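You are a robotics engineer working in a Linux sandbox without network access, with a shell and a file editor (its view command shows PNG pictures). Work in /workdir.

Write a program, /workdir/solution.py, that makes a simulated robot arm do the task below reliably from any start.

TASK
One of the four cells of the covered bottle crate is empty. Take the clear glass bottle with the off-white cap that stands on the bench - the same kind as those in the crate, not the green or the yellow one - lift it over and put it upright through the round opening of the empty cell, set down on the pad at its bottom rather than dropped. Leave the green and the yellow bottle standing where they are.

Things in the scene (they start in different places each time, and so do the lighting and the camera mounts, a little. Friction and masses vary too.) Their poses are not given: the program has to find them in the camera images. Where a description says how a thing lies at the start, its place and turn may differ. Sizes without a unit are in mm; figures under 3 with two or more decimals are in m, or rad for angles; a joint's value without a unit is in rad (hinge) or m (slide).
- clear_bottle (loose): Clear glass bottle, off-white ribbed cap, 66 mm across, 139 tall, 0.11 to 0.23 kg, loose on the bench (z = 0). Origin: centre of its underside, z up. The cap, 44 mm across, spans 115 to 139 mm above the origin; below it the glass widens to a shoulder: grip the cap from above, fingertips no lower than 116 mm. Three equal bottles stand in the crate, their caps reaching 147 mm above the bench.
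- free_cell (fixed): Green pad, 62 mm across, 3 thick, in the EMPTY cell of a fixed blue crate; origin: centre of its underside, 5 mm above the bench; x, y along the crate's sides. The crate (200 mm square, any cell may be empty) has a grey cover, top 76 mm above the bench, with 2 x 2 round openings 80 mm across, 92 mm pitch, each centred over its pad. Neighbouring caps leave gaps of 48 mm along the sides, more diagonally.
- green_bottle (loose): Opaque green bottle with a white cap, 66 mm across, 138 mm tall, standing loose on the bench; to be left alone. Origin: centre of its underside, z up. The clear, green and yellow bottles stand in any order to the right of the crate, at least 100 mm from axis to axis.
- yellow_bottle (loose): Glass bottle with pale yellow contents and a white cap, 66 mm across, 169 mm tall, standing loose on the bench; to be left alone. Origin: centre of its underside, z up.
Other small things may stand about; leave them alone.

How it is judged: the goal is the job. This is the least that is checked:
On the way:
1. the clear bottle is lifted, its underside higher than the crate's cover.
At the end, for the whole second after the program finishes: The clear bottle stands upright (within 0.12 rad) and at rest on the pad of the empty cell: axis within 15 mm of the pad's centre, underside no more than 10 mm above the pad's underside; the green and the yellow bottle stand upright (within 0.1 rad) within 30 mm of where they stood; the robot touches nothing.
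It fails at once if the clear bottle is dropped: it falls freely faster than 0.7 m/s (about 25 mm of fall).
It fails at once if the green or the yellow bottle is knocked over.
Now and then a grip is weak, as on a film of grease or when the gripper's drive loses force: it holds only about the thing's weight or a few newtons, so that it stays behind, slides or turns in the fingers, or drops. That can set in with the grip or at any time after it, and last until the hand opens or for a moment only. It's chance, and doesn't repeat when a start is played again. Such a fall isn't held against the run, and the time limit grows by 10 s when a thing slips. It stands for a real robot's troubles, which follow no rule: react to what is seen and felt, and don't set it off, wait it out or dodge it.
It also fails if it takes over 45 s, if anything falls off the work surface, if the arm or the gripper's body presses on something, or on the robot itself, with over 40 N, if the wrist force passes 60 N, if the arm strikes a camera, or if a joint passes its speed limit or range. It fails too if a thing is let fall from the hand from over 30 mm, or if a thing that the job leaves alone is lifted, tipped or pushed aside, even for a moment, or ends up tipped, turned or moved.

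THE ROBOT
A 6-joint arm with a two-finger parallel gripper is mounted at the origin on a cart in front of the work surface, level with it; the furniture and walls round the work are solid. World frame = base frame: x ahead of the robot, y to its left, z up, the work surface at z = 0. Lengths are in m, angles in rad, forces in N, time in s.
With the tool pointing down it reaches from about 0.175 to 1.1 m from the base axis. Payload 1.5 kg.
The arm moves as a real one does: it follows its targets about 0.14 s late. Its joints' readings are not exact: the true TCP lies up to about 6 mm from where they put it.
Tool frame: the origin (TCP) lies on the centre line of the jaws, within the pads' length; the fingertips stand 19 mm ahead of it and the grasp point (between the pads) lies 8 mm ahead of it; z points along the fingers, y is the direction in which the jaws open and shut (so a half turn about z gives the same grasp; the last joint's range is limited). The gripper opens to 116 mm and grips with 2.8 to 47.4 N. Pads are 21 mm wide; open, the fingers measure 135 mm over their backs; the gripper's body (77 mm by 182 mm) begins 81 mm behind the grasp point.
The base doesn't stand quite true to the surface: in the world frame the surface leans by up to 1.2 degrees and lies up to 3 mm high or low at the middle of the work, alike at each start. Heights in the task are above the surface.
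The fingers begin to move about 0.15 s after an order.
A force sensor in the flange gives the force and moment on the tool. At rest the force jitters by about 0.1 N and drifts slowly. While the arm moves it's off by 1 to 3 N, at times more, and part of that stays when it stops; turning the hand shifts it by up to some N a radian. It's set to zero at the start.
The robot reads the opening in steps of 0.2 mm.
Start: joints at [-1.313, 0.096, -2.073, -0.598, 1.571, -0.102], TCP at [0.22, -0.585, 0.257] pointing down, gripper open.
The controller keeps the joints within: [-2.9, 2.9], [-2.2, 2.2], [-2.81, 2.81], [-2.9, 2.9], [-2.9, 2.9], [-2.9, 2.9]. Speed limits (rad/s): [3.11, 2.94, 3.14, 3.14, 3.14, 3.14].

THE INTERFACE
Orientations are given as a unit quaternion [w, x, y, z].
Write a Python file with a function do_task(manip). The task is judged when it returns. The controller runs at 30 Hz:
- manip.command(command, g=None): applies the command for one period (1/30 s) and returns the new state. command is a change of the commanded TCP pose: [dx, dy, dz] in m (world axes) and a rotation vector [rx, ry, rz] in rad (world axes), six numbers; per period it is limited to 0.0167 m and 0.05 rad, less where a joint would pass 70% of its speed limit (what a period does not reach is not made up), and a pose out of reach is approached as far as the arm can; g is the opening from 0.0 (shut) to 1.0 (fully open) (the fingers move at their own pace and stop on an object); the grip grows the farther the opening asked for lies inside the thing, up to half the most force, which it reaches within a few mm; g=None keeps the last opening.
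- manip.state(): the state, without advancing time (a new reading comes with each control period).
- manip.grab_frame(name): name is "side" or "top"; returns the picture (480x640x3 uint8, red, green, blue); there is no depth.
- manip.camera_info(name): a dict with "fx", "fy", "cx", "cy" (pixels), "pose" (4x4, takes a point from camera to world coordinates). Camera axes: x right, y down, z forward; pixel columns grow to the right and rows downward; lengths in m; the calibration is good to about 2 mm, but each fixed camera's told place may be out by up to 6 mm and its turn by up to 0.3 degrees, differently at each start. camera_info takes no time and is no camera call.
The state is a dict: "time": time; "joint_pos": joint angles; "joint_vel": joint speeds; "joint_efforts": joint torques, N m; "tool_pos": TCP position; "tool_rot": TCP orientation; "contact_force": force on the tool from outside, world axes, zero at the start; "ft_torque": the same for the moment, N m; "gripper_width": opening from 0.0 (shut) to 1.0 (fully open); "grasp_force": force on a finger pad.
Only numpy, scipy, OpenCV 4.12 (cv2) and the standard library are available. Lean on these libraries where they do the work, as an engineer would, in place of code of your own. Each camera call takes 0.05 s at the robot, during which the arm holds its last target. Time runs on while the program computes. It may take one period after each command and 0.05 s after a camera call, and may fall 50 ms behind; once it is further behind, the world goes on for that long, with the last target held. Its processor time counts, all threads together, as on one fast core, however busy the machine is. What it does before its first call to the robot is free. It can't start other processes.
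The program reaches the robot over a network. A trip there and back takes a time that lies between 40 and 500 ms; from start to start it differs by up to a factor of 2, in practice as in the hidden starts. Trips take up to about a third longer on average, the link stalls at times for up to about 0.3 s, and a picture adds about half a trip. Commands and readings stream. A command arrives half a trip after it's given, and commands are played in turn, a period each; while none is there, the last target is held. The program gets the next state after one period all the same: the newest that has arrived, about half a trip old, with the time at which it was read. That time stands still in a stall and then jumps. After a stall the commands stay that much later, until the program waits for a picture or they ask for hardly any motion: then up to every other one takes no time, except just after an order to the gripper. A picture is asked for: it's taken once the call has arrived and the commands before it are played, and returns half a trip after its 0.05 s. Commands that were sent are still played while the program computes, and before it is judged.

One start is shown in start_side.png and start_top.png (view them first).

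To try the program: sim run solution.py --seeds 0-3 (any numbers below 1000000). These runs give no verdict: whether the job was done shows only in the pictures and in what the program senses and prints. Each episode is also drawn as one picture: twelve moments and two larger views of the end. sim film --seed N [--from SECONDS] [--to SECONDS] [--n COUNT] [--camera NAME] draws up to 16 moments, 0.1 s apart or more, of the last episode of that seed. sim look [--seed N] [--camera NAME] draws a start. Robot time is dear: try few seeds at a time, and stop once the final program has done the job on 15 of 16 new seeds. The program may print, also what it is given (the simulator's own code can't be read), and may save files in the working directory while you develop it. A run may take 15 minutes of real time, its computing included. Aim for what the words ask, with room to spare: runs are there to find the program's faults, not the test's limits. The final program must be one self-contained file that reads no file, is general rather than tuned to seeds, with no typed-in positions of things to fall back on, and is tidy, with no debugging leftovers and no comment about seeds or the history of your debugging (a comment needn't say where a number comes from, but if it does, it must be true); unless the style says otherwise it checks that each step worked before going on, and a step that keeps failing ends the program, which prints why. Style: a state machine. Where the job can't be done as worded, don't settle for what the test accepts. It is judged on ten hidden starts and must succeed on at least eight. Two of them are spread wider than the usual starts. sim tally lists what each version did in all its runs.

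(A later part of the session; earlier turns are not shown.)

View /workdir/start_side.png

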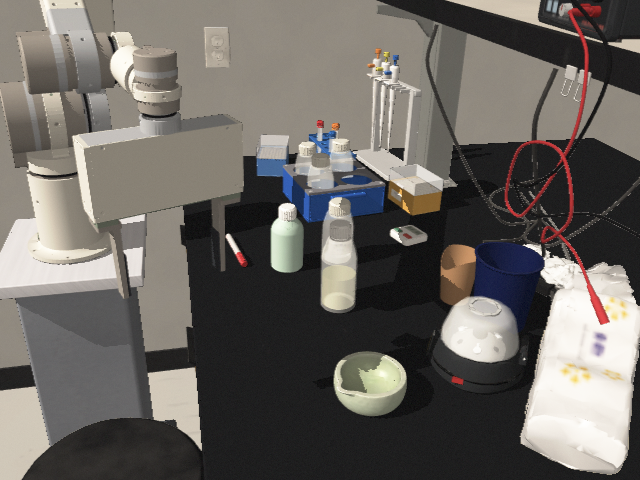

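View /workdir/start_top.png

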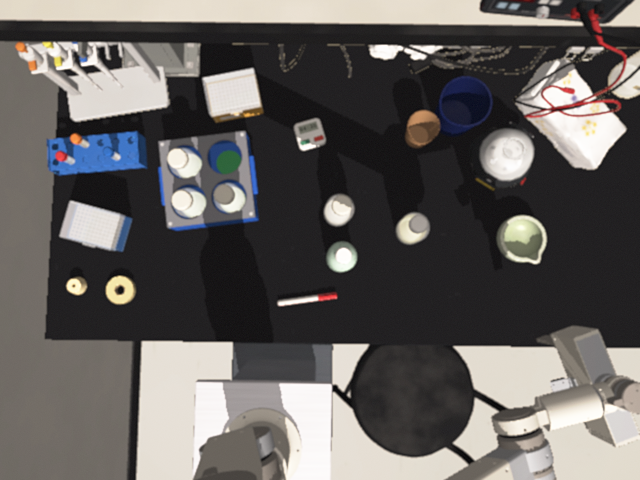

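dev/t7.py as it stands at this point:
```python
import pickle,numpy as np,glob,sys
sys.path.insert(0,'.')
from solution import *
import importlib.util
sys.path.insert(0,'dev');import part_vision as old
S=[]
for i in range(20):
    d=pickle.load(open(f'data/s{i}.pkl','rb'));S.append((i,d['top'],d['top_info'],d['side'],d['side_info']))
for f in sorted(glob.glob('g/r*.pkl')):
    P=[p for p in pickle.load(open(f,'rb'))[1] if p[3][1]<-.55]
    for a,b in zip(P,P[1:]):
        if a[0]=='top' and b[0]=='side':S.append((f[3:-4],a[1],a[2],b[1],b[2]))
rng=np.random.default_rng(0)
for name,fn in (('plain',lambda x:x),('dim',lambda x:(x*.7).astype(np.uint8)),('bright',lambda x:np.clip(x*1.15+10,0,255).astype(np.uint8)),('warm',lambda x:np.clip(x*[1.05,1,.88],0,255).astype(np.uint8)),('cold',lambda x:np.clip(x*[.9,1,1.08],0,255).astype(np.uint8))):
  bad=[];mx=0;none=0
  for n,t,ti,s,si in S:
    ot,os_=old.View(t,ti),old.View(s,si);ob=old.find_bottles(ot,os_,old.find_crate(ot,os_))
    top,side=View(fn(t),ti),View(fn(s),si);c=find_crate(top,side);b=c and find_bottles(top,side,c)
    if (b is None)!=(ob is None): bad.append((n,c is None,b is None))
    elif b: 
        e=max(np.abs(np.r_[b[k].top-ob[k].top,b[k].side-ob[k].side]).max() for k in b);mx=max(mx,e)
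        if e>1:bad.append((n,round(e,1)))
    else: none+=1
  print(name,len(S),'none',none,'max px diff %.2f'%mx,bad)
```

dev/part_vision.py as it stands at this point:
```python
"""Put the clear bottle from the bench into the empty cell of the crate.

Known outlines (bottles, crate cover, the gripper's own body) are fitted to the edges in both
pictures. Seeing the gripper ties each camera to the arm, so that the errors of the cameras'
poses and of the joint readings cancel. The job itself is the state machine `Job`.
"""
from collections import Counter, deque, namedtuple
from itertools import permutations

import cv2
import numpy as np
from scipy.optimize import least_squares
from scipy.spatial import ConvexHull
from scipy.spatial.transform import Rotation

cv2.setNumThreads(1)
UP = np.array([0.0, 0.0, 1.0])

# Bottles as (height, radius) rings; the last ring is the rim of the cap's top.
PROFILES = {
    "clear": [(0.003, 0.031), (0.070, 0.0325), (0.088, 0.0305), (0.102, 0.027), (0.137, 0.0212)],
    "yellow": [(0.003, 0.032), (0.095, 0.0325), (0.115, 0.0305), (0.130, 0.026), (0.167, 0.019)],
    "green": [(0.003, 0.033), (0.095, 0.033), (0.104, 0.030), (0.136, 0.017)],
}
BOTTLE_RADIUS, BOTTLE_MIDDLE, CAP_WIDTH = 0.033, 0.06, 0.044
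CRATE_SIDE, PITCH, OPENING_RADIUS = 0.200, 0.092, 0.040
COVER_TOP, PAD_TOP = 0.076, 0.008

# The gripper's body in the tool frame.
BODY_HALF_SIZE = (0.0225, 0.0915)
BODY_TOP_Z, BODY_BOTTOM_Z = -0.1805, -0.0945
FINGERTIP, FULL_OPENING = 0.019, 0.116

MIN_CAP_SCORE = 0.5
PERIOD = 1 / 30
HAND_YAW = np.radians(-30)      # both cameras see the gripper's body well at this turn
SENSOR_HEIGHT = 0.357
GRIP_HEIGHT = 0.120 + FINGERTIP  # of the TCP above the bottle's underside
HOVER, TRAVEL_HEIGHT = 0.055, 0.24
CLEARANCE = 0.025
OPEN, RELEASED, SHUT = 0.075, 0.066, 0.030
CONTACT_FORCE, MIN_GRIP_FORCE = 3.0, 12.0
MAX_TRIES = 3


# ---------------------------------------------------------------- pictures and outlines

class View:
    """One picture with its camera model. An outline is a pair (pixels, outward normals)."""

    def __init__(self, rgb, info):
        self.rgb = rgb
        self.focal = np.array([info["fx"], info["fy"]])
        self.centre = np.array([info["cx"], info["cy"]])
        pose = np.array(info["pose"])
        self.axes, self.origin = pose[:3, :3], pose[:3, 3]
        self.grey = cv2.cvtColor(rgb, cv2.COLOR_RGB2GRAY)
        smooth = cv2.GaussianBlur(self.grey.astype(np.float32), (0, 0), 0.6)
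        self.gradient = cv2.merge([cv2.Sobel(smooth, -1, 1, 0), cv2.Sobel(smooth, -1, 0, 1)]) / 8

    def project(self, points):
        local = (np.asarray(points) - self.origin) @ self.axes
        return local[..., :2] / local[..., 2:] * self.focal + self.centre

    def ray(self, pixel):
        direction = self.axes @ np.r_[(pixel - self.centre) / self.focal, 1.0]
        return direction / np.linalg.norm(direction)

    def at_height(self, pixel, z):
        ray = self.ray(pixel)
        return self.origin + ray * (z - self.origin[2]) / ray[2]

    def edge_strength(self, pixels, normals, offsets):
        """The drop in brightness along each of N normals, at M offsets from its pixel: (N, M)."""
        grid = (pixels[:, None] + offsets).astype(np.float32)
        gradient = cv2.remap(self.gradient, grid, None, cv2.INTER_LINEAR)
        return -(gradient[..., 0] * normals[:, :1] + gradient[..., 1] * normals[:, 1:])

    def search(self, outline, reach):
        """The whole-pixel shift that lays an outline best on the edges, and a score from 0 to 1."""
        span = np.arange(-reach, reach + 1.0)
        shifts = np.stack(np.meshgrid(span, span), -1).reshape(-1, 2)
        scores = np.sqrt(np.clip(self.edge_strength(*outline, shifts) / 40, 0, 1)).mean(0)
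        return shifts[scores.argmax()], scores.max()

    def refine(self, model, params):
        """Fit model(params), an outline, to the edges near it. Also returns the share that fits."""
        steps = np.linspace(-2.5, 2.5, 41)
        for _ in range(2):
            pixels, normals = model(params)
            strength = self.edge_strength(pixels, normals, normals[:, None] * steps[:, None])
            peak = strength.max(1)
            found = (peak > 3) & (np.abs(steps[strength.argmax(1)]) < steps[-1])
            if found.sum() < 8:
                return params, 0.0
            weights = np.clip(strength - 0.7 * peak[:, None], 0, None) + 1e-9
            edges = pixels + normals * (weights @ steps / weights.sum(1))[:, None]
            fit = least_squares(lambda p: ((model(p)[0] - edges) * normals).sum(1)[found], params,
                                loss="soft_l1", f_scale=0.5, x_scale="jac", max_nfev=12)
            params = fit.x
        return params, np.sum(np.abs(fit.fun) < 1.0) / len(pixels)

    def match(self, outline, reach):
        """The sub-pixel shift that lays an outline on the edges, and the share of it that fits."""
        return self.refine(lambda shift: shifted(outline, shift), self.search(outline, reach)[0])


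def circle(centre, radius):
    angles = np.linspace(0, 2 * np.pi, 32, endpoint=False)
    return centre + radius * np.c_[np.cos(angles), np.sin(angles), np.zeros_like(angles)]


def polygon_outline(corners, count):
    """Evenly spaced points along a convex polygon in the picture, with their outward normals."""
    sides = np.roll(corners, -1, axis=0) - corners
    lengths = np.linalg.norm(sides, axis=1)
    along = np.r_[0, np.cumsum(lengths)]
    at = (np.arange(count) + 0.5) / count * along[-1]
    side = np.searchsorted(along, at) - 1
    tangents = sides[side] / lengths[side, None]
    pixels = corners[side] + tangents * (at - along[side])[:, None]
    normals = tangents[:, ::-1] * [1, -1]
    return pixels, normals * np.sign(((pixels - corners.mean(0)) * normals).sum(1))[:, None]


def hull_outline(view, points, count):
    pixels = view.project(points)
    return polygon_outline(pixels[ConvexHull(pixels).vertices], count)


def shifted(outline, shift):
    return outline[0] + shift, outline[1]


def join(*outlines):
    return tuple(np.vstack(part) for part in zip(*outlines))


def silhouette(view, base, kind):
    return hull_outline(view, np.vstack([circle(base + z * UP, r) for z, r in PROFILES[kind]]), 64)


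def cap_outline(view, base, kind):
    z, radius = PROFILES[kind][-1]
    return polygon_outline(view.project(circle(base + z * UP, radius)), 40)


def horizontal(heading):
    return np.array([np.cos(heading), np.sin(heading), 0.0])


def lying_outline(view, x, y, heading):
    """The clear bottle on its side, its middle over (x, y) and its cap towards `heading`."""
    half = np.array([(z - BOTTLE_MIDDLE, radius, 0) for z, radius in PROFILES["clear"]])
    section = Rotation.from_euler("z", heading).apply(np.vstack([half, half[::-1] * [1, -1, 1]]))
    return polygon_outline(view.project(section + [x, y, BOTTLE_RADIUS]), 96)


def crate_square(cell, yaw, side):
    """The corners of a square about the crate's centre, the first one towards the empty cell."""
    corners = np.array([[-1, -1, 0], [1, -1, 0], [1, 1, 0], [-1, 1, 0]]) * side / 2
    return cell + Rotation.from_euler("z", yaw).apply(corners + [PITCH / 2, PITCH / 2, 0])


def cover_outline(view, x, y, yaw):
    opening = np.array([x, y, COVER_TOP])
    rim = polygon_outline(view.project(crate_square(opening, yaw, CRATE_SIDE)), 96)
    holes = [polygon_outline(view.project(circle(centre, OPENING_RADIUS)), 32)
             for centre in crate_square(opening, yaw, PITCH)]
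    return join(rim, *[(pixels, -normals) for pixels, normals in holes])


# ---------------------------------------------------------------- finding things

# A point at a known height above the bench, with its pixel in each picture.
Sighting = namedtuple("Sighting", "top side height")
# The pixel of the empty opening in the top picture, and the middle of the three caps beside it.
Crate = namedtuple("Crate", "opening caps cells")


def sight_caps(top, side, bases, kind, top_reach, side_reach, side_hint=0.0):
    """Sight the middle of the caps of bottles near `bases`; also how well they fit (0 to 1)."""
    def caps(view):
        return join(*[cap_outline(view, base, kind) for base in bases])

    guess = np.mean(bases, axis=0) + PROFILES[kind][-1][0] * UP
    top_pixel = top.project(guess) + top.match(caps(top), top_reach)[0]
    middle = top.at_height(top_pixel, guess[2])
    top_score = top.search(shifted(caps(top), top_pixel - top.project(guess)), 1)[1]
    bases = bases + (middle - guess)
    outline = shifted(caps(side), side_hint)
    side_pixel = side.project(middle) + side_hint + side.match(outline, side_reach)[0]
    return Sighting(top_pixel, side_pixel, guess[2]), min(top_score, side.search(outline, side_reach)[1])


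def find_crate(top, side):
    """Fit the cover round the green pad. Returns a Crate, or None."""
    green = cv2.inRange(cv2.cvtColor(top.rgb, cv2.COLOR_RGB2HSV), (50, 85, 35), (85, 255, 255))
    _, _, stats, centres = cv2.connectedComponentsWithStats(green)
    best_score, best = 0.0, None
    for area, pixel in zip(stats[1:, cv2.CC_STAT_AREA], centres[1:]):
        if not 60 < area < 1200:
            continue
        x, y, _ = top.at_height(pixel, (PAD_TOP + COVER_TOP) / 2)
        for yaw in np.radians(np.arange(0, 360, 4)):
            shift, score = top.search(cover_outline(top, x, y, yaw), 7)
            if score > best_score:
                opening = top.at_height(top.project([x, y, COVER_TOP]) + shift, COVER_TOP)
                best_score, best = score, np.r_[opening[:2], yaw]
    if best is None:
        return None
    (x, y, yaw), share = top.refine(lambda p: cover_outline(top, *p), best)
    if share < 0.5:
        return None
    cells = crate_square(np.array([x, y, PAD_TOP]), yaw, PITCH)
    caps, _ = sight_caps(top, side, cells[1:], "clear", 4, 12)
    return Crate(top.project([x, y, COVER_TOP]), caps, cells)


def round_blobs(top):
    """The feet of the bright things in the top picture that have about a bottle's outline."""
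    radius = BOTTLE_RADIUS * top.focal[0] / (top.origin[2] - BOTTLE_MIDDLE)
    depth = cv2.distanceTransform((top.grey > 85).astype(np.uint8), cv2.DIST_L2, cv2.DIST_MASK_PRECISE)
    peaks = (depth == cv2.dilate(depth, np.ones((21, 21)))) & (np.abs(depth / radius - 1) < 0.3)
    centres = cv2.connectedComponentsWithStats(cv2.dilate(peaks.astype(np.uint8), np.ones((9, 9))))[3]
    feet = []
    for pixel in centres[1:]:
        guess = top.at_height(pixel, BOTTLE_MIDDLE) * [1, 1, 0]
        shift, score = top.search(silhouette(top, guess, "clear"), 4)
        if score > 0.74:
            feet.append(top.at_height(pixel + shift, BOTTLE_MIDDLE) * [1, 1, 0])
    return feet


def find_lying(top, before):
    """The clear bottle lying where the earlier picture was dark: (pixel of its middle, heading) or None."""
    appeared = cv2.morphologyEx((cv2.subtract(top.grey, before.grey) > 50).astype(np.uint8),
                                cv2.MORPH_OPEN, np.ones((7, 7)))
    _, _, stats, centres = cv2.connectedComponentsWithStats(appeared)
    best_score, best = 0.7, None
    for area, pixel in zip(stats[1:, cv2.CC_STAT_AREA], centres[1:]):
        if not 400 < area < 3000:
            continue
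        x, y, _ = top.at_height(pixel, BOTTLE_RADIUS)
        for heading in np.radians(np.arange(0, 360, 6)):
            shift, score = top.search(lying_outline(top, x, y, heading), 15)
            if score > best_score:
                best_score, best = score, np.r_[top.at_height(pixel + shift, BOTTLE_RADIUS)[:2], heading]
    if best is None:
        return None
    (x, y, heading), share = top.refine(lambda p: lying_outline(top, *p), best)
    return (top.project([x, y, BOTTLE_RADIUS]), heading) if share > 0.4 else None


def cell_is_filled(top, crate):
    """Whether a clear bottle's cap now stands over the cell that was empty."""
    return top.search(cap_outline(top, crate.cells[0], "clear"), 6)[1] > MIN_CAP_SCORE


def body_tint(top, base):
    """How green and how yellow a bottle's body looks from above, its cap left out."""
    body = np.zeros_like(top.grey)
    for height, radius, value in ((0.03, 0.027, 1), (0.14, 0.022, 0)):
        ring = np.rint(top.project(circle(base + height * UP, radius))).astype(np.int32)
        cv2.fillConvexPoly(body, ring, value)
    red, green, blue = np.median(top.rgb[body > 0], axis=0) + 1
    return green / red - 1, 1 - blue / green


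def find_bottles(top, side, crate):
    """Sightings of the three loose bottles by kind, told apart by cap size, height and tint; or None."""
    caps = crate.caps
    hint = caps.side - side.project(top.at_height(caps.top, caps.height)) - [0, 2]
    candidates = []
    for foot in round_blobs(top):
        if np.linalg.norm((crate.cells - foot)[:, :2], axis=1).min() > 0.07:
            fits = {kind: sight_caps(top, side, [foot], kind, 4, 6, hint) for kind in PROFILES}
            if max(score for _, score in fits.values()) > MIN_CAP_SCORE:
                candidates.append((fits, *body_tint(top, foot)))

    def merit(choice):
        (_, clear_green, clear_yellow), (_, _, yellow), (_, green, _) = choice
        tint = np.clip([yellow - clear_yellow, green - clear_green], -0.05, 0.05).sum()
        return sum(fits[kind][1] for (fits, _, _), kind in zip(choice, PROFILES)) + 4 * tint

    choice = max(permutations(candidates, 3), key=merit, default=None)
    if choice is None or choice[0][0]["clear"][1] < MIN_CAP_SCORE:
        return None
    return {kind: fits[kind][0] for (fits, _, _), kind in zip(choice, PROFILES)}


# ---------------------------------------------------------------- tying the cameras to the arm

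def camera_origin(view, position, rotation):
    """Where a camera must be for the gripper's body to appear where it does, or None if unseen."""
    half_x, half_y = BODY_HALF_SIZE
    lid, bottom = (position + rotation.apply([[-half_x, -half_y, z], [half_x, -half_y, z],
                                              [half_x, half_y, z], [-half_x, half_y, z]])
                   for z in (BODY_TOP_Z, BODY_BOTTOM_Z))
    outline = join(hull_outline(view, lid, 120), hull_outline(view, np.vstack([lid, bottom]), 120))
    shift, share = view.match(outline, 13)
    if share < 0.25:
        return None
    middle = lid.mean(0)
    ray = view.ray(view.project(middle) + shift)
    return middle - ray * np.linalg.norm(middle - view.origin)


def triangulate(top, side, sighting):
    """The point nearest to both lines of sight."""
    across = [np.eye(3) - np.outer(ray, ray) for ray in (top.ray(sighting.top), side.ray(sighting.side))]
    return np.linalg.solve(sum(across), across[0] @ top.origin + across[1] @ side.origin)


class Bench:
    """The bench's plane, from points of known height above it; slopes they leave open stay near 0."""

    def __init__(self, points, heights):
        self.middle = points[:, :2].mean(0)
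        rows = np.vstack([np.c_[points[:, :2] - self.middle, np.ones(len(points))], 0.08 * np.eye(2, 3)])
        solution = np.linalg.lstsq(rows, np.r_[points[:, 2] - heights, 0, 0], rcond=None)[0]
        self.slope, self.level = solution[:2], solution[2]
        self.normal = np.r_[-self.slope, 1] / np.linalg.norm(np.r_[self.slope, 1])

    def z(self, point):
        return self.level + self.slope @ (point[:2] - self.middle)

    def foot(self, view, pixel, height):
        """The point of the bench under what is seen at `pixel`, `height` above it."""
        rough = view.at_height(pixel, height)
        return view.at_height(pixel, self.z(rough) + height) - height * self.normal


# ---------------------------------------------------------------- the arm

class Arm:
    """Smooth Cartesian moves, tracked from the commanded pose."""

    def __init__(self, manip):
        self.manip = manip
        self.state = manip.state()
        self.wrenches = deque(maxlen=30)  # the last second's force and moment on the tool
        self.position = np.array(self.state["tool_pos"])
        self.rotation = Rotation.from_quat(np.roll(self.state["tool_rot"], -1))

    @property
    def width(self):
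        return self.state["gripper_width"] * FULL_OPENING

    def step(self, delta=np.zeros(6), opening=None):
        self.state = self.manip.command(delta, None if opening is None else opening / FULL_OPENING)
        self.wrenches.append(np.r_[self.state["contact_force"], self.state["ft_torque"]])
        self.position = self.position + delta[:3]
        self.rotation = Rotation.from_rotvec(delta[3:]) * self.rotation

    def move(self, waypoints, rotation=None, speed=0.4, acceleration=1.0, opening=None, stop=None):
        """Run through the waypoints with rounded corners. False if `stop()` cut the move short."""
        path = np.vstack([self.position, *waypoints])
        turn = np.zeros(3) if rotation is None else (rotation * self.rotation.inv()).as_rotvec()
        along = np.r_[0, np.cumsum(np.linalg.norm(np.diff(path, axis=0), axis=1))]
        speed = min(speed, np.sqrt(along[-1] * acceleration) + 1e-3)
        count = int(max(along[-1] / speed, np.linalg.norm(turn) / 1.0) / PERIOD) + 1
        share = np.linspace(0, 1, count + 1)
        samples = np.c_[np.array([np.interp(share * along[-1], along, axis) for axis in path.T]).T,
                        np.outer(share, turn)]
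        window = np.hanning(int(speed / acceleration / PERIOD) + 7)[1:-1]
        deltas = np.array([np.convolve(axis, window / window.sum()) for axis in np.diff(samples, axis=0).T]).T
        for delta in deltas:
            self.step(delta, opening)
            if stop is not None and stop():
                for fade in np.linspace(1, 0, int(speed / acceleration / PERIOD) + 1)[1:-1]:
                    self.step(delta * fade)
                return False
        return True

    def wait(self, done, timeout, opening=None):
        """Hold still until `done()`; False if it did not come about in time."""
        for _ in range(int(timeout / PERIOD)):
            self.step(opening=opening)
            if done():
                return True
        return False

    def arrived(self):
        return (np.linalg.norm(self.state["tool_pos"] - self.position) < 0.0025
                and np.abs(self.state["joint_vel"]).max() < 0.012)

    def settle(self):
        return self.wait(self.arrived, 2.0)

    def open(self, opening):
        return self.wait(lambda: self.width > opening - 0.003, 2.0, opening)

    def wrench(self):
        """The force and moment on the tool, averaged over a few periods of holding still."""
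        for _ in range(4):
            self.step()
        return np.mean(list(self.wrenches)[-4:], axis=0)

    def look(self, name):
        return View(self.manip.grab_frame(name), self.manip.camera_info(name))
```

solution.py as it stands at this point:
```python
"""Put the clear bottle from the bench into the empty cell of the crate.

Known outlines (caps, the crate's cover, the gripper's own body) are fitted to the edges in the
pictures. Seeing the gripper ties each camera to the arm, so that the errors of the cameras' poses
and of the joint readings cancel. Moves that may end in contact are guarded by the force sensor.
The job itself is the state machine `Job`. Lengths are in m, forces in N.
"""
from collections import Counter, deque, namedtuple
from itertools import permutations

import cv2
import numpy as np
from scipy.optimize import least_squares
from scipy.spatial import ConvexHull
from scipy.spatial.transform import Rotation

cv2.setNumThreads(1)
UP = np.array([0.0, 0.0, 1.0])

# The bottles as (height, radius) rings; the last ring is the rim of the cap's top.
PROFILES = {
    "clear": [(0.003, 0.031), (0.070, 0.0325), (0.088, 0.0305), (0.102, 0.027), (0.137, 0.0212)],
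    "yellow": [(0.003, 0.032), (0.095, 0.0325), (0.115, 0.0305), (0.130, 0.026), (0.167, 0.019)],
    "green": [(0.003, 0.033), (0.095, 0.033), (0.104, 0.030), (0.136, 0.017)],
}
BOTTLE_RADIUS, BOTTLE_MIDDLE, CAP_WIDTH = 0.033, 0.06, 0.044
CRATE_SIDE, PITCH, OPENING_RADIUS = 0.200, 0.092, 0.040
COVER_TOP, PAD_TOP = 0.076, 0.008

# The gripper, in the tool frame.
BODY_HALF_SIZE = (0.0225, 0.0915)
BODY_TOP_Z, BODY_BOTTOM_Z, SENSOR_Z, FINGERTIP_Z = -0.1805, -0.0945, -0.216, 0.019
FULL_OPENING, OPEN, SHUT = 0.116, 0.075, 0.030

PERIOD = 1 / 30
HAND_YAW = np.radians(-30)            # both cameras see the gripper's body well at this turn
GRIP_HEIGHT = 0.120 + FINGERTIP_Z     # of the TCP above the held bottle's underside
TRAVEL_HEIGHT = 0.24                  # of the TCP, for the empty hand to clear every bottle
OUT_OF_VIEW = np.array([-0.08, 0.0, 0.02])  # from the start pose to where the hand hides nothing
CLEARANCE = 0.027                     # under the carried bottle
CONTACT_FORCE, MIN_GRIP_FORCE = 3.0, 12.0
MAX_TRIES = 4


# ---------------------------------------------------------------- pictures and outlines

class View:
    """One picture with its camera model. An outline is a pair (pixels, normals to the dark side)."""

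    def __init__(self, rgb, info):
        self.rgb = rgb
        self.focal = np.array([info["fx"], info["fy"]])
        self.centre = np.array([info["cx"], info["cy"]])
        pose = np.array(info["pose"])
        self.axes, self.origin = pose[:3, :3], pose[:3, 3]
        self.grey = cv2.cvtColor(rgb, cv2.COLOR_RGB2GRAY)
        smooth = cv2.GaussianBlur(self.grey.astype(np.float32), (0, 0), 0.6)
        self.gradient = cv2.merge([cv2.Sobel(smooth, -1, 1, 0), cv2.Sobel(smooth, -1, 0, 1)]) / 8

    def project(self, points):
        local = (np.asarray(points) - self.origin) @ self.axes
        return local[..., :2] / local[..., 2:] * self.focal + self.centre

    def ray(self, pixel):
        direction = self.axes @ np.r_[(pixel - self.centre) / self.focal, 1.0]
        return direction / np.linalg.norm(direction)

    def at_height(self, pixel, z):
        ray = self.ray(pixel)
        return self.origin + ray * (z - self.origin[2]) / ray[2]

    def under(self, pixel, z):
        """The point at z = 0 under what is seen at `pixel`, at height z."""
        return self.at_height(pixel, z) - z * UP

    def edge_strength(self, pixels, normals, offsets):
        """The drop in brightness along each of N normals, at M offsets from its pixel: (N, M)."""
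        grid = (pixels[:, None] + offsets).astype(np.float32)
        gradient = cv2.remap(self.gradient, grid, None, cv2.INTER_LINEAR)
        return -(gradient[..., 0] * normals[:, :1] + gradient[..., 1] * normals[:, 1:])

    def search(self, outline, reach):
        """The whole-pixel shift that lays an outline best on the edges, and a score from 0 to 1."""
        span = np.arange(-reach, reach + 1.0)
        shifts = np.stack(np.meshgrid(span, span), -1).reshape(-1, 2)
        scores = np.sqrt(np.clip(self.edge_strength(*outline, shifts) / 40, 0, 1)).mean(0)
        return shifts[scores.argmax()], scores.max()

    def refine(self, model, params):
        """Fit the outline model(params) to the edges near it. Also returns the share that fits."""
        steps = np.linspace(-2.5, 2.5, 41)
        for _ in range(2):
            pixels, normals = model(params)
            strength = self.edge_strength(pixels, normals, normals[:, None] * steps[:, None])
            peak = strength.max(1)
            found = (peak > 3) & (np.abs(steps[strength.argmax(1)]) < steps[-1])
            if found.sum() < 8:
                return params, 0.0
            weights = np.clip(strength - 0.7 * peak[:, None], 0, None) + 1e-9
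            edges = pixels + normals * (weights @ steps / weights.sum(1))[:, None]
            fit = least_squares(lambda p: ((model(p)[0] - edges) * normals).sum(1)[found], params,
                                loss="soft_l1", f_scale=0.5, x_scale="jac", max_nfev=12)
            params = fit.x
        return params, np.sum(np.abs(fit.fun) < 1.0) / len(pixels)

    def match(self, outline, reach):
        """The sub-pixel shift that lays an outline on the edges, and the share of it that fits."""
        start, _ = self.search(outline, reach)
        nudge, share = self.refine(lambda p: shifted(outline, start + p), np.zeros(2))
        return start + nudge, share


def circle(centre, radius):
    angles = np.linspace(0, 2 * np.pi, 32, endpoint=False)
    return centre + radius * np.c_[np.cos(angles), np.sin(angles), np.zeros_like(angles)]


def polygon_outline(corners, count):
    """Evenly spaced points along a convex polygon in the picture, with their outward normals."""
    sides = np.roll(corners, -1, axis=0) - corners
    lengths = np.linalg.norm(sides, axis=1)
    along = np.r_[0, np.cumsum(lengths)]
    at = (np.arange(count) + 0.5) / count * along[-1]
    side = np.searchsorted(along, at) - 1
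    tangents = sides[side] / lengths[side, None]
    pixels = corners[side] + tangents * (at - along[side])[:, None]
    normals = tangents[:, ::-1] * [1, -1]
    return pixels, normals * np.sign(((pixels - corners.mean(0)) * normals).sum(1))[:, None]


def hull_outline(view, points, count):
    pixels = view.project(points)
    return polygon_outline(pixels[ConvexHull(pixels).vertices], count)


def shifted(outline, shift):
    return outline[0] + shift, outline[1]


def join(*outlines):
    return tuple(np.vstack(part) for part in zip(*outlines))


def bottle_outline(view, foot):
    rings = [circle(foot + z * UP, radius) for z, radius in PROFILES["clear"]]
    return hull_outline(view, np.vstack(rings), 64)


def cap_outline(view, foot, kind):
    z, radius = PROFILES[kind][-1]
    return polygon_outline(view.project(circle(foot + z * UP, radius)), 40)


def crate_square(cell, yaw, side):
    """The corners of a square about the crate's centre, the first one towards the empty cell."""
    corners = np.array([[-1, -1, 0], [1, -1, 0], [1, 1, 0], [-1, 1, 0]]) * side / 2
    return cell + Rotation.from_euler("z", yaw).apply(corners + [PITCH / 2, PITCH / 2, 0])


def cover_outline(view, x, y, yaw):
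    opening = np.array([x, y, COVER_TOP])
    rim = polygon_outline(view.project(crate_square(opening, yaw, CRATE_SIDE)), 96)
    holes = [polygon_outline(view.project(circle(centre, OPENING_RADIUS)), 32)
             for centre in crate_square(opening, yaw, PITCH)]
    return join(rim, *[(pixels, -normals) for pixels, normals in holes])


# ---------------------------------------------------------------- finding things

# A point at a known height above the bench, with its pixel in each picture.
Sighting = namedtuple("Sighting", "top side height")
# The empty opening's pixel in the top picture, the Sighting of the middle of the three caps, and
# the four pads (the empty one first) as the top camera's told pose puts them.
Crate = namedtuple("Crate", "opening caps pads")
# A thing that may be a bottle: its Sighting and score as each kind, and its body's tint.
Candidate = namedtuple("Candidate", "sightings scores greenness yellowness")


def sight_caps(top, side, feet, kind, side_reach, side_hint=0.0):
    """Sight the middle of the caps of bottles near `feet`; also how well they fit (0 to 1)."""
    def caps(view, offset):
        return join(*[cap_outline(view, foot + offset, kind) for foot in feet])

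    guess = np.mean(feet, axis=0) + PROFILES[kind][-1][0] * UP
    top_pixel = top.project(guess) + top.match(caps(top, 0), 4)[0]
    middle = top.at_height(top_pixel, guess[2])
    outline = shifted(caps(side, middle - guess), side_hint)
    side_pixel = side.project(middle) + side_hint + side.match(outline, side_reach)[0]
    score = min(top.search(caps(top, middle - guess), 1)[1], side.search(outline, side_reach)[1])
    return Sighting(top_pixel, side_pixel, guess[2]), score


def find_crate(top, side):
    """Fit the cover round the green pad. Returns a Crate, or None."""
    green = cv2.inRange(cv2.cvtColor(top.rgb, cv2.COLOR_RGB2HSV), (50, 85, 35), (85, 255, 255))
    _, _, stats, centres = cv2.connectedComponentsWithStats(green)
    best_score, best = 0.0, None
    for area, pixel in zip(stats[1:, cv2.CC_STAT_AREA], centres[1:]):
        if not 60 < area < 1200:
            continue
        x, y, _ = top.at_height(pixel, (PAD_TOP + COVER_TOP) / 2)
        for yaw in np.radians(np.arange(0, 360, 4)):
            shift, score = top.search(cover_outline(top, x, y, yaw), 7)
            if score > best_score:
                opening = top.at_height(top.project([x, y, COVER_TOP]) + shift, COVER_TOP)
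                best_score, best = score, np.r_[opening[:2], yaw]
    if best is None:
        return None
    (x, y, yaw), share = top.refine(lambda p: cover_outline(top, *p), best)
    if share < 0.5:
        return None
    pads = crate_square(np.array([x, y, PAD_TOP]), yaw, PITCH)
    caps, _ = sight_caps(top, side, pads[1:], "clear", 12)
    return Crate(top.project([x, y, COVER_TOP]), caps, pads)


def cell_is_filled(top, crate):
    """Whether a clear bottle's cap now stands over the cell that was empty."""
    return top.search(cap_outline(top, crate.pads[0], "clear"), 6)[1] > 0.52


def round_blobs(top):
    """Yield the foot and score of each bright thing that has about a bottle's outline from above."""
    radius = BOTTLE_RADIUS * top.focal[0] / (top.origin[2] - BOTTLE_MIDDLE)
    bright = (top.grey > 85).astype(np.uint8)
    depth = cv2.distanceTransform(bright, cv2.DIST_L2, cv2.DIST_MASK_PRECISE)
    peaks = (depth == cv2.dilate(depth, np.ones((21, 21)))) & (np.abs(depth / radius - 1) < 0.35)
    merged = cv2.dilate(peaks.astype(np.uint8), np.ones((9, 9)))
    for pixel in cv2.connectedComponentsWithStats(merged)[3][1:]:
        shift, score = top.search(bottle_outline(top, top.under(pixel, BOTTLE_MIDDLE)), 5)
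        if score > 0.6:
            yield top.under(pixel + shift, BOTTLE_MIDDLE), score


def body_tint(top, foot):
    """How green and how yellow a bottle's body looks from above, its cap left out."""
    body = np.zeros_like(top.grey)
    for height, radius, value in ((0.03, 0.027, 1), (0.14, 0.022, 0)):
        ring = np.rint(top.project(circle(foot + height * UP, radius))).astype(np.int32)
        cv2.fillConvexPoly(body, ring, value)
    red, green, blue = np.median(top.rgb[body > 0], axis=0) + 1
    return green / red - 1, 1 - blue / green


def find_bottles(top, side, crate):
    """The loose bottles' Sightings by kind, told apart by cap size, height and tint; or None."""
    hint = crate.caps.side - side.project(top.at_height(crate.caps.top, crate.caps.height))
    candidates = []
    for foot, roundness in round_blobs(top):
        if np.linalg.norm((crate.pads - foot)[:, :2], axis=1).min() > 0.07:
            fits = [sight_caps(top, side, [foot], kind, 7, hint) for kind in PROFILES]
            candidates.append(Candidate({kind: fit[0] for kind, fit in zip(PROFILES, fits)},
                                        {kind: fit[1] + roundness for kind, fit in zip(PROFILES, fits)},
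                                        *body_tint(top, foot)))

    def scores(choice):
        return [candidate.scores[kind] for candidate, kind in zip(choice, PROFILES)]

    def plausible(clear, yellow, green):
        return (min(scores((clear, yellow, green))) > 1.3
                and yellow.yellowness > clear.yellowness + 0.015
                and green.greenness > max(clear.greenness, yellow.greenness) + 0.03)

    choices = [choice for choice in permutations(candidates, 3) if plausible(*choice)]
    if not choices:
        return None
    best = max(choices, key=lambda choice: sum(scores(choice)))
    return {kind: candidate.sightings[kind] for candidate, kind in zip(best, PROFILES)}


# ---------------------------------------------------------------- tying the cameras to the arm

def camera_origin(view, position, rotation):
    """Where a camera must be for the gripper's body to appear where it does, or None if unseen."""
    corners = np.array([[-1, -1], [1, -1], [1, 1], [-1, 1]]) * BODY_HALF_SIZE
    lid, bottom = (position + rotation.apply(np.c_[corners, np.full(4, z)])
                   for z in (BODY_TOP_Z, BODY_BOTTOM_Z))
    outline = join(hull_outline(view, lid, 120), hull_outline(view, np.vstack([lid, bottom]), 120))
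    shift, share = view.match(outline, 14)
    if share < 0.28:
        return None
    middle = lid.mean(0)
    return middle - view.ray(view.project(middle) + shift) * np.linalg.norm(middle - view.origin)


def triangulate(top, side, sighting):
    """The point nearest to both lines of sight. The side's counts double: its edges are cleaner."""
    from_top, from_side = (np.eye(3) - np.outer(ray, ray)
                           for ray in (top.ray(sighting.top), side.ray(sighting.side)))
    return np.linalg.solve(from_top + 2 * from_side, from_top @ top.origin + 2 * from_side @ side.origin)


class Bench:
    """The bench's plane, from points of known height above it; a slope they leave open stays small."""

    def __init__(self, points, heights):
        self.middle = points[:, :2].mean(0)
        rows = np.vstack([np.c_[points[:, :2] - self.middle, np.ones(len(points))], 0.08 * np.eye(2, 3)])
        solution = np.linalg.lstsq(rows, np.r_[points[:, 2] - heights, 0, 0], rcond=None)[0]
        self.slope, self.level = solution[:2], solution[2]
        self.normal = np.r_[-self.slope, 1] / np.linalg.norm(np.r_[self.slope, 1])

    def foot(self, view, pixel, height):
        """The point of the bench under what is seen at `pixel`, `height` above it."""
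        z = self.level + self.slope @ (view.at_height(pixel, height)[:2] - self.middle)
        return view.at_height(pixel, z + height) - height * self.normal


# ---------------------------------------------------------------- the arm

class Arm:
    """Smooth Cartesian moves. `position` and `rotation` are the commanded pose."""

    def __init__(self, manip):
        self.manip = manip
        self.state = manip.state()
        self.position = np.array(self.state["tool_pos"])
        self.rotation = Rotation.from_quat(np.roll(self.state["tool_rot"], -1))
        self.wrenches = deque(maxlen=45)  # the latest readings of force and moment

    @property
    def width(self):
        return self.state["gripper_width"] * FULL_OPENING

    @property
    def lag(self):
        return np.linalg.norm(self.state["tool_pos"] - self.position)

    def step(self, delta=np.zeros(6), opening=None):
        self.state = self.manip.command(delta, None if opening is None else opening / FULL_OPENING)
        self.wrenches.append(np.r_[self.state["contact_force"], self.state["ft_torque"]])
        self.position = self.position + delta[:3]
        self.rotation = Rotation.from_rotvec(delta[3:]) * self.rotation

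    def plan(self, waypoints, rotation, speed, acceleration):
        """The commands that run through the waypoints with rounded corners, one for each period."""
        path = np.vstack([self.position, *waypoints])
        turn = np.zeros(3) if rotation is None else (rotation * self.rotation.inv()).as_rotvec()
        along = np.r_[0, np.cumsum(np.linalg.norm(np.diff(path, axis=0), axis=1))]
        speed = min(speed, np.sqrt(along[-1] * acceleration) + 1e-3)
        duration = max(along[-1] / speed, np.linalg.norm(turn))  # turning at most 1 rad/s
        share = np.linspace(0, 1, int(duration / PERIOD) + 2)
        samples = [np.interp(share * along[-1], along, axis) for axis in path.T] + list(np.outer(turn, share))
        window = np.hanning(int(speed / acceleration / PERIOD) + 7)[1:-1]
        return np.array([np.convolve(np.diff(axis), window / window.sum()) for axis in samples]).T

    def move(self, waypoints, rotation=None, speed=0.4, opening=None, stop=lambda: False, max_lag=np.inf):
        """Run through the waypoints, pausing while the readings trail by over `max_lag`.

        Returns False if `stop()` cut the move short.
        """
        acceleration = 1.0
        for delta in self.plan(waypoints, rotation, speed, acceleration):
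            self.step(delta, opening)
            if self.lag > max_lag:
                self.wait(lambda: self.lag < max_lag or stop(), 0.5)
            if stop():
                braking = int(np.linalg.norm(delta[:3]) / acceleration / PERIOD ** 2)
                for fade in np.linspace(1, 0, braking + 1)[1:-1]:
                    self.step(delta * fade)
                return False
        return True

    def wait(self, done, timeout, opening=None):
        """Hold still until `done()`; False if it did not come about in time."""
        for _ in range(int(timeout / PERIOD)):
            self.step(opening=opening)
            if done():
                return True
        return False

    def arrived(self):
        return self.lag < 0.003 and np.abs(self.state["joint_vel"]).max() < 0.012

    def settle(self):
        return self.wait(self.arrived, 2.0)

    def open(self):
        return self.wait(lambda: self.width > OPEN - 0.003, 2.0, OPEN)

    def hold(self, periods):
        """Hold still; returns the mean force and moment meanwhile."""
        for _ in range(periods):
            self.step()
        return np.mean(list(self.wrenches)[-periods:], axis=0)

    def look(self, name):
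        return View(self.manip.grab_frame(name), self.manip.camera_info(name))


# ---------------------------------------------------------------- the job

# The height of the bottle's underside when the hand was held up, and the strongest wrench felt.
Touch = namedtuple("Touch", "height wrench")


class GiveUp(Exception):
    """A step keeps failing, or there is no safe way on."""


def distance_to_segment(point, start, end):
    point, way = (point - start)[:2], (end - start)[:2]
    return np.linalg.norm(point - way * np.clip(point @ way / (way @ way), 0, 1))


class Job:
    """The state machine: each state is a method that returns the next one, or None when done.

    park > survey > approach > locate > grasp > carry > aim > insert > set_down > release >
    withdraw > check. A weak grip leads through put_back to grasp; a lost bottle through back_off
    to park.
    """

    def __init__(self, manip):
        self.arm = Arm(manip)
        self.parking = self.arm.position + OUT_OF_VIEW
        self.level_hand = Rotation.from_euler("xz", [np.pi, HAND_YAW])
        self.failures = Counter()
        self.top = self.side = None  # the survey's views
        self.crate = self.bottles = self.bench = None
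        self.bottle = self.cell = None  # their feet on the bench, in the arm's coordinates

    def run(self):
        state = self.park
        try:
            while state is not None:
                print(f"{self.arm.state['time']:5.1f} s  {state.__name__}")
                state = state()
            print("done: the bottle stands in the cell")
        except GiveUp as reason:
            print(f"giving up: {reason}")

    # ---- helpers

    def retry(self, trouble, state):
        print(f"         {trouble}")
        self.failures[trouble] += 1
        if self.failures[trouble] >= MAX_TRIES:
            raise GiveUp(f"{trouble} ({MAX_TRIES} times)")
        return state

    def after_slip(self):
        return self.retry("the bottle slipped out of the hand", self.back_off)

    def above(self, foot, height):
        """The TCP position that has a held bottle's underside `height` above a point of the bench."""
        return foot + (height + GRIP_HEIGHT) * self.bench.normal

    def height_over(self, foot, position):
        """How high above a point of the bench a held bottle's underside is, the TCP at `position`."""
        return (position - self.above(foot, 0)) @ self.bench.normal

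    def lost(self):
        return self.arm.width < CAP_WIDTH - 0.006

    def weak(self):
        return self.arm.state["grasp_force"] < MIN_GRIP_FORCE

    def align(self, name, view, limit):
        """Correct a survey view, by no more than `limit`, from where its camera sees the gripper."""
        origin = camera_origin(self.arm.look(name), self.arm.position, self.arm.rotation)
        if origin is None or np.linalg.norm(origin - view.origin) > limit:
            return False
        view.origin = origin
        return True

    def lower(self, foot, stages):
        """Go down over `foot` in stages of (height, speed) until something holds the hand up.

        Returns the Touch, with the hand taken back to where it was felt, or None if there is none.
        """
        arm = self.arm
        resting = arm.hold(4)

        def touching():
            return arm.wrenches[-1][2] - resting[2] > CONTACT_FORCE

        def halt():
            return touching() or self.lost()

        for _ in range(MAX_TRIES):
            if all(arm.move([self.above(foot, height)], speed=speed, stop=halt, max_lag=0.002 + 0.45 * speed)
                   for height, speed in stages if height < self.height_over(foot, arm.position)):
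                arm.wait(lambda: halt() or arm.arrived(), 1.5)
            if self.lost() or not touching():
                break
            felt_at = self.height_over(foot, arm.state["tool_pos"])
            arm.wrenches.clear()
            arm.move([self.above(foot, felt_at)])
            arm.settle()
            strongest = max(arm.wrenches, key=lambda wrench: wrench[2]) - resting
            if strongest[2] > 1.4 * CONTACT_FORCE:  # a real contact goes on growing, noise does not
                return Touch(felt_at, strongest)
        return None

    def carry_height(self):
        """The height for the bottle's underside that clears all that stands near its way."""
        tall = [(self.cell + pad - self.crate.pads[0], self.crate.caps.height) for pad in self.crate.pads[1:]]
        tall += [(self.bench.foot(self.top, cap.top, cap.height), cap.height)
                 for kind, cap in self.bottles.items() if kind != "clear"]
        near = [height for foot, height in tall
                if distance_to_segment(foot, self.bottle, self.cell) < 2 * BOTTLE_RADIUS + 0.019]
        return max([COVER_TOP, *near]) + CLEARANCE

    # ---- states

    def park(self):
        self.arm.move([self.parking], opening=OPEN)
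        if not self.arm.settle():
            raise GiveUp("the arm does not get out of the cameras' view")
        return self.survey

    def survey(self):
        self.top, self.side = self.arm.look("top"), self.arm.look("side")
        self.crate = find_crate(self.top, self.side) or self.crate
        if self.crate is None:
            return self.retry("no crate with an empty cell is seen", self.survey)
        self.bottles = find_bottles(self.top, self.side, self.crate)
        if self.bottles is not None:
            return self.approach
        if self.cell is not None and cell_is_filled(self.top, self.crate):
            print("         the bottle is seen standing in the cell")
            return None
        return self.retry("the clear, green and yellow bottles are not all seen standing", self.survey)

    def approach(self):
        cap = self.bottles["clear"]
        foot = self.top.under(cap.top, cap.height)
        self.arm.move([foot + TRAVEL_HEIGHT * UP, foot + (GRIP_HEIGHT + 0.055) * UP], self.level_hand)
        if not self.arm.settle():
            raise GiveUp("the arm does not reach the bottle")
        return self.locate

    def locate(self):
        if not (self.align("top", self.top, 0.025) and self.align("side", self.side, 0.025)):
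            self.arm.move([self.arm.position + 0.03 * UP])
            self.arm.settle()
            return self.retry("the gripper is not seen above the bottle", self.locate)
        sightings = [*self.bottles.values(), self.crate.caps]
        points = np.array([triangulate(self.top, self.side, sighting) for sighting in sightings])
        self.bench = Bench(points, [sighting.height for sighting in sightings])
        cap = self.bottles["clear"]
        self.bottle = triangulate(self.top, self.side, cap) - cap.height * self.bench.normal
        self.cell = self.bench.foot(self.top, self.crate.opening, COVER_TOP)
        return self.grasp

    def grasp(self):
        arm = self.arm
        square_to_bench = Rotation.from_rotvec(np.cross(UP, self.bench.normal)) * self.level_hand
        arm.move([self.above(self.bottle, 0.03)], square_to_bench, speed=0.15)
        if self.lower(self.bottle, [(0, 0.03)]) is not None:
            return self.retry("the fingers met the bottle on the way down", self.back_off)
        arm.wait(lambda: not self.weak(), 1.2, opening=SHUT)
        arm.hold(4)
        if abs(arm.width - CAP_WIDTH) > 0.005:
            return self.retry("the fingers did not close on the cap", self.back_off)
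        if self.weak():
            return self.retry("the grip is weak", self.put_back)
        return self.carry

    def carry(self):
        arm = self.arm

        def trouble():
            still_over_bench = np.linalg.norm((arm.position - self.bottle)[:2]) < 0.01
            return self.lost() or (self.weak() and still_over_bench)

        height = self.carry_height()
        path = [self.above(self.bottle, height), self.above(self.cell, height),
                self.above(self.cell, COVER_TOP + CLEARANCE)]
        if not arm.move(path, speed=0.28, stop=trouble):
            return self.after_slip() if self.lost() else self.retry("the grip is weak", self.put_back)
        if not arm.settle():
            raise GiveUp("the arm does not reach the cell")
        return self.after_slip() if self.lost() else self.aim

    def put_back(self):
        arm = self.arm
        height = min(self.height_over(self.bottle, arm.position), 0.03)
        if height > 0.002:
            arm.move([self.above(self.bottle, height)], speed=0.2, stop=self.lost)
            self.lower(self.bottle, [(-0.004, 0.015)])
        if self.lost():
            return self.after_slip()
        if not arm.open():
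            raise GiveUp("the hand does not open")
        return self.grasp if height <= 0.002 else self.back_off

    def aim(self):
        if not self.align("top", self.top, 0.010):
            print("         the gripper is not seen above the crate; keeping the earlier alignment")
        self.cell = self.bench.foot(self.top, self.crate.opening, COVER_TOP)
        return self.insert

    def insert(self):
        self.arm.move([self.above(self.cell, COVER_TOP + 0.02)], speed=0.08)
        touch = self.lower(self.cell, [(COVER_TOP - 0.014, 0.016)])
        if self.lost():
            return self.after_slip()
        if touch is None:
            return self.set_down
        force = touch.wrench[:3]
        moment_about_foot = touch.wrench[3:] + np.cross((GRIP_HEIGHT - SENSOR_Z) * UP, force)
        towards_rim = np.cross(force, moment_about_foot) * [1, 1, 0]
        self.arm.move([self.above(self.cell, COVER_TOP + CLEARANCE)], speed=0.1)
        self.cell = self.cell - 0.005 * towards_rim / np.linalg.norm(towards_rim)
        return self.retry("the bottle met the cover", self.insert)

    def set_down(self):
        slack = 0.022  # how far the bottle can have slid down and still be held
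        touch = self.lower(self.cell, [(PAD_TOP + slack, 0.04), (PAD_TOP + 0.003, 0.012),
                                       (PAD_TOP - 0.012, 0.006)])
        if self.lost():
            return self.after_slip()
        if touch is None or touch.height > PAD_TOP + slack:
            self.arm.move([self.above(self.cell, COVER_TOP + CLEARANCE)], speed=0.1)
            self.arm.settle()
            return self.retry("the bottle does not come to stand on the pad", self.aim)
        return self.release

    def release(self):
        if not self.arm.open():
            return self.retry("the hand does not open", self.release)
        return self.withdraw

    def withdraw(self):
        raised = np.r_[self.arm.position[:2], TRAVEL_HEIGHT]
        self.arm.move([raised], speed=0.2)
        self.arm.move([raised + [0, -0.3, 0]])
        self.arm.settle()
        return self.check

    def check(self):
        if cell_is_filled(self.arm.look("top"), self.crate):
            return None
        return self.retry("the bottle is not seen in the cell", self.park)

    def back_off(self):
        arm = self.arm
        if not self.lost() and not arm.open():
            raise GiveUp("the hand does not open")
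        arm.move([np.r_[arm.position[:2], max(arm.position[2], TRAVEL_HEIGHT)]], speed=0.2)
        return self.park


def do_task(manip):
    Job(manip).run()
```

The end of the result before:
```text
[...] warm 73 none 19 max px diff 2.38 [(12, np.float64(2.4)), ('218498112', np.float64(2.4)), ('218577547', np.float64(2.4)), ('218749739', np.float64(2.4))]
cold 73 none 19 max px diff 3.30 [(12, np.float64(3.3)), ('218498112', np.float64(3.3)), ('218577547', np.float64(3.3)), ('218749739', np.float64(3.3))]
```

```bash
cd /workdir; python3 - <<'E'
s=open('solution.py').read()
s=s.replace('''        self.grey = cv2.cvtColor(rgb, cv2.COLOR_RGB2GRAY)
        smooth = cv2.GaussianBlur(self.grey.astype(np.float32), (0, 0), 0.6)
''','''        grey = cv2.cvtColor(rgb, cv2.COLOR_RGB2GRAY).astype(np.float32)
        self.grey = grey * np.float32(250 / np.percentile(grey[::2, ::2], 99.7))
        smooth = cv2.GaussianBlur(self.grey, (0, 0), 0.6)
''').replace("body = np.zeros_like(top.grey)","body = np.zeros(top.grey.shape, np.uint8)")
open('solution.py','w').write(s)
E
cat > dev/t8.py <<'E'
import pickle,numpy as np,glob,sys
sys.path.insert(0,'.')
from solution import *
np.set_printoptions(precision=2,suppress=True,linewidth=200)
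o=[]
for i in range(20):
    d=pickle.load(open(f'data/s{i}.pkl','rb'))
    top,side=View(d['top'],d['top_info']),View(d['side'],d['side_info']);c=find_crate(top,side);b=find_bottles(top,side,c)
    fn=lambda x:np.clip(x*1.15+10,0,255).astype(np.uint8)
    t2,s2=View(fn(d['top']),d['top_info']),View(fn(d['side']),d['side_info'])
    hint = c.caps.side - side.project(top.at_height(c.caps.top, c.caps.height))
    r=[]
    for k,v in b.items():
        f,sc=min(round_blobs(t2),key=lambda x:np.linalg.norm(x[0]-top.under(v.top,v.height)))
        sg,s3=sight_caps(t2,s2,[f],k,7,hint);r.append('%.2f+%.2f e%.1f y%.3f'%(sc,s3,np.abs(sg.top-v.top).max(),body_tint(t2,f)[1]))
    print(i,np.percentile(d['top'].mean(2),99.7).round(),np.percentile(d['side'].mean(2),99.7).round(),d['top'][int(b['clear'].top[1]),int(b['clear'].top[0])],r)
E
python3 dev/t8.py; python3 dev/t7.py | sed 's/np.float64//g'
```

```text
0 248.0 249.0 [250 246 232] ['0.97+0.87 e0.1 y0.039', '0.99+0.78 e0.1 y0.102', '0.92+0.49 e3.6 y0.137']
1 254.0 249.0 [250 247 239] ['0.98+0.70 e0.1 y0.000', '1.00+0.51 e1.2 y0.000', '0.94+0.53 e3.2 y0.097']
2 255.0 252.0 [252 249 243] ['0.99+0.58 e0.1 y0.000', '0.99+0.68 e0.0 y0.000', '1.00+0.50 e4.5 y0.089']
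3 249.0 246.0 [248 248 247] ['0.98+0.83 e0.0 y-0.012', '0.99+0.63 e0.1 y0.060', '0.88+0.59 e0.6 y0.099']
4 253.0 250.0 [252 249 241] ['0.98+0.70 e0.1 y0.000', '1.00+0.59 e0.3 y0.004', '0.87+0.67 e0.4 y0.111']
5 249.0 245.0 [248 248 244] ['0.95+0.92 e0.0 y-0.021', '0.98+0.72 e0.0 y0.057', '0.85+0.70 e0.2 y0.119']
6 247.0 247.0 [245 242 244] ['0.97+0.87 e0.0 y-0.013', '0.96+0.84 e0.1 y0.043', '1.00+0.51 e5.0 y0.074']
7 249.0 245.0 [249 248 240] ['0.98+0.90 e0.0 y-0.004', '0.99+0.52 e5.5 y0.074', '0.86+0.70 e0.5 y0.106']
8 253.0 246.0 [253 251 247] ['0.97+0.93 e0.1 y0.000', '0.98+0.78 e0.1 y0.055', '0.94+0.51 e4.2 y0.091']
9 250.0 245.0 [249 249 241] ['0.97+0.84 e0.0 y0.000', '0.86+0.91 e0.0 y0.087', '0.90+0.58 e0.5 y0.135']
10 253.0 251.0 [249 244 233] ['0.99+0.51 e2.9 y0.000', '0.95+0.81 e0.0 y0.055', '0.90+0.58 e0.6 y0.106']
11 252.0 249.0 [252 250 244] ['0.97+0.86 e0.0 y-0.004', '0.99+0.64 e0.1 y0.059', '0.87+0.67 e0.4 y0.098']
12 248.0 250.0 [246 241 232] ['0.99+0.71 e0.1 y0.004', '1.00+0.50 e3.8 y0.070', '0.90+0.55 e0.6 y0.093']
13 254.0 249.0 [249 246 238] ['0.95+0.76 e0.0 y0.000', '1.00+0.55 e0.1 y0.004', '0.90+0.60 e0.5 y0.091']
14 252.0 251.0 [249 244 234] ['0.98+0.87 e0.0 y0.027', '1.00+0.70 e0.1 y0.051', '0.95+0.53 e0.4 y0.102']
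15 247.0 245.0 [246 244 245] ['0.96+0.84 e0.0 y0.000', '0.85+0.87 e0.0 y0.039', '0.97+0.51 e4.6 y0.105']
16 250.0 246.0 [250 250 246] ['0.97+0.65 e0.2 y-0.008', '0.92+0.90 e0.0 y0.077', '0.86+0.60 e0.4 y0.101']
17 247.0 249.0 [249 242 225] ['0.96+0.75 e0.0 y0.028', '0.89+0.85 e0.0 y0.116', '0.85+0.68 e0.4 y0.130']
18 254.0 248.0 [251 248 238] ['0.99+0.73 e0.2 y0.000', '1.00+0.50 e1.8 y0.000', '0.94+0.52 e0.4 y0.106']
19 253.0 251.0 [250 247 239] ['0.98+0.88 e0.0 y0.000', '1.00+0.49 e0.9 y0.043', '0.89+0.59 e0.4 y0.099']
plain 73 none 19 max px diff 0.22 []
dim 73 none 19 max px diff 0.32 []
bright 73 none 19 max px diff 5.77 [(0, (3.6)), (1, False, True), (2, False, True), (4, False, True), (6, (5.0)), (7, (5.5)), (8, (4.2)), (10, (2.9)), (12, (3.8)), (13, False, True), (15, (4.6)), (18, False, True), ('218324650', False, True), ('218347434', False, True), ('218347434', False, True), ('218348250', (5.0)), ('218352716', (4.2)), ('218494371', (2.9)), ('218498112', (3.8)), ('218499668', (5.5)), ('218517587', False, True), ('218560006', (2.9)), ('218568325', (5.5)), ('218577547', (3.8)), ('218588401', False, True), ('218749739', (3.8)), ('218815679', (4.6)), ('218840433', False, True), ('218841997', False, True), ('218864213', False, True), ('218867456', (5.8)), ('218874962', (4.2)), ('218881689', (3.3))]
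warm 73 none 19 max px diff 1.21 [(12, (1.2)), ('218498112', (1.2)), ('218577547', (1.2)), ('218749739', (1.2))]
cold 73 none 19 max px diff 0.27 []
```

```bash
cd /workdir; python3 - <<'E'
s=open('solution.py').read()
s=s.replace('''def bottle_outline(view, foot):
    rings = [circle(foot + z * UP, radius) for z, radius in PROFILES["clear"]]''','''def bottle_outline(view, foot, kind):
    rings = [circle(foot + z * UP, radius) for z, radius in PROFILES[kind]]''')
s=s.replace("def sight_caps(top, side, feet, kind, side_reach,","def sight_caps(top, side, feet, kind, top_reach, side_reach,").replace("top.match(caps(top, 0), 4)","top.match(caps(top, 0), top_reach)").replace('"clear", 12)','"clear", 4, 12)')
s=s.replace("top.under(pixel, BOTTLE_MIDDLE)), 5)",'top.under(pixel, BOTTLE_MIDDLE), "clear"), 5)')
s=s.replace('''def find_bottles(''','''def sight_bottle(top, side, foot, kind, side_hint):
    """As `sight_caps`, with the cap held in place by the outline of the whole bottle."""
    shift, _ = top.search(join(bottle_outline(top, foot, kind), cap_outline(top, foot, kind)), 4)
    foot = top.under(top.project(foot + BOTTLE_MIDDLE * UP) + shift, BOTTLE_MIDDLE)
    return sight_caps(top, side, [foot], kind, 1, 7, side_hint)


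def find_bottles(''').replace("sight_caps(top, side, [foot], kind, 7, hint) for","sight_bottle(top, side, foot, kind, hint) for")
a=s.index("    def scores(choice)");b=s.index("    return {kind: candidate.sightings")
s=s[:a]+'''    def merit(choice):
        clear, yellow, green = choice
        scores = [clear.scores["clear"], yellow.scores["yellow"], green.scores["green"]]
        if min(scores) < 1.3 or green.greenness < max(clear.greenness, yellow.greenness) + 0.03:
            return 0.0
        return sum(scores) + 5 * np.clip(yellow.yellowness - clear.yellowness, -0.05, 0.05)

    best = max(permutations(candidates, 3), key=merit, default=None)
    if best is None or merit(best) == 0:
        return None
'''+s[b:]
open('solution.py','w').write(s)
E
python3 dev/t7.py | sed 's/np.float64//g'
```

```text
plain 73 none 19 max px diff 0.30 []
dim 73 none 19 max px diff 0.32 []
bright 73 none 19 max px diff 3.85 [(1, (1.1)), (7, (2.6)), (10, (1.1)), (12, (2.6)), (18, (1.9)), (19, (1.2)), ('218494371', (1.1)), ('218498112', (2.6)), ('218499668', (2.6)), ('218560006', (1.1)), ('218568325', (2.6)), ('218577547', (2.6)), ('218749739', (2.6)), ('218840433', (1.9)), ('218840477', (1.2)), ('218841997', False, True), ('218864213', False, True), ('218881689', (3.9))]
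warm 73 none 19 max px diff 0.84 []
cold 73 none 19 max px diff 0.31 []
```

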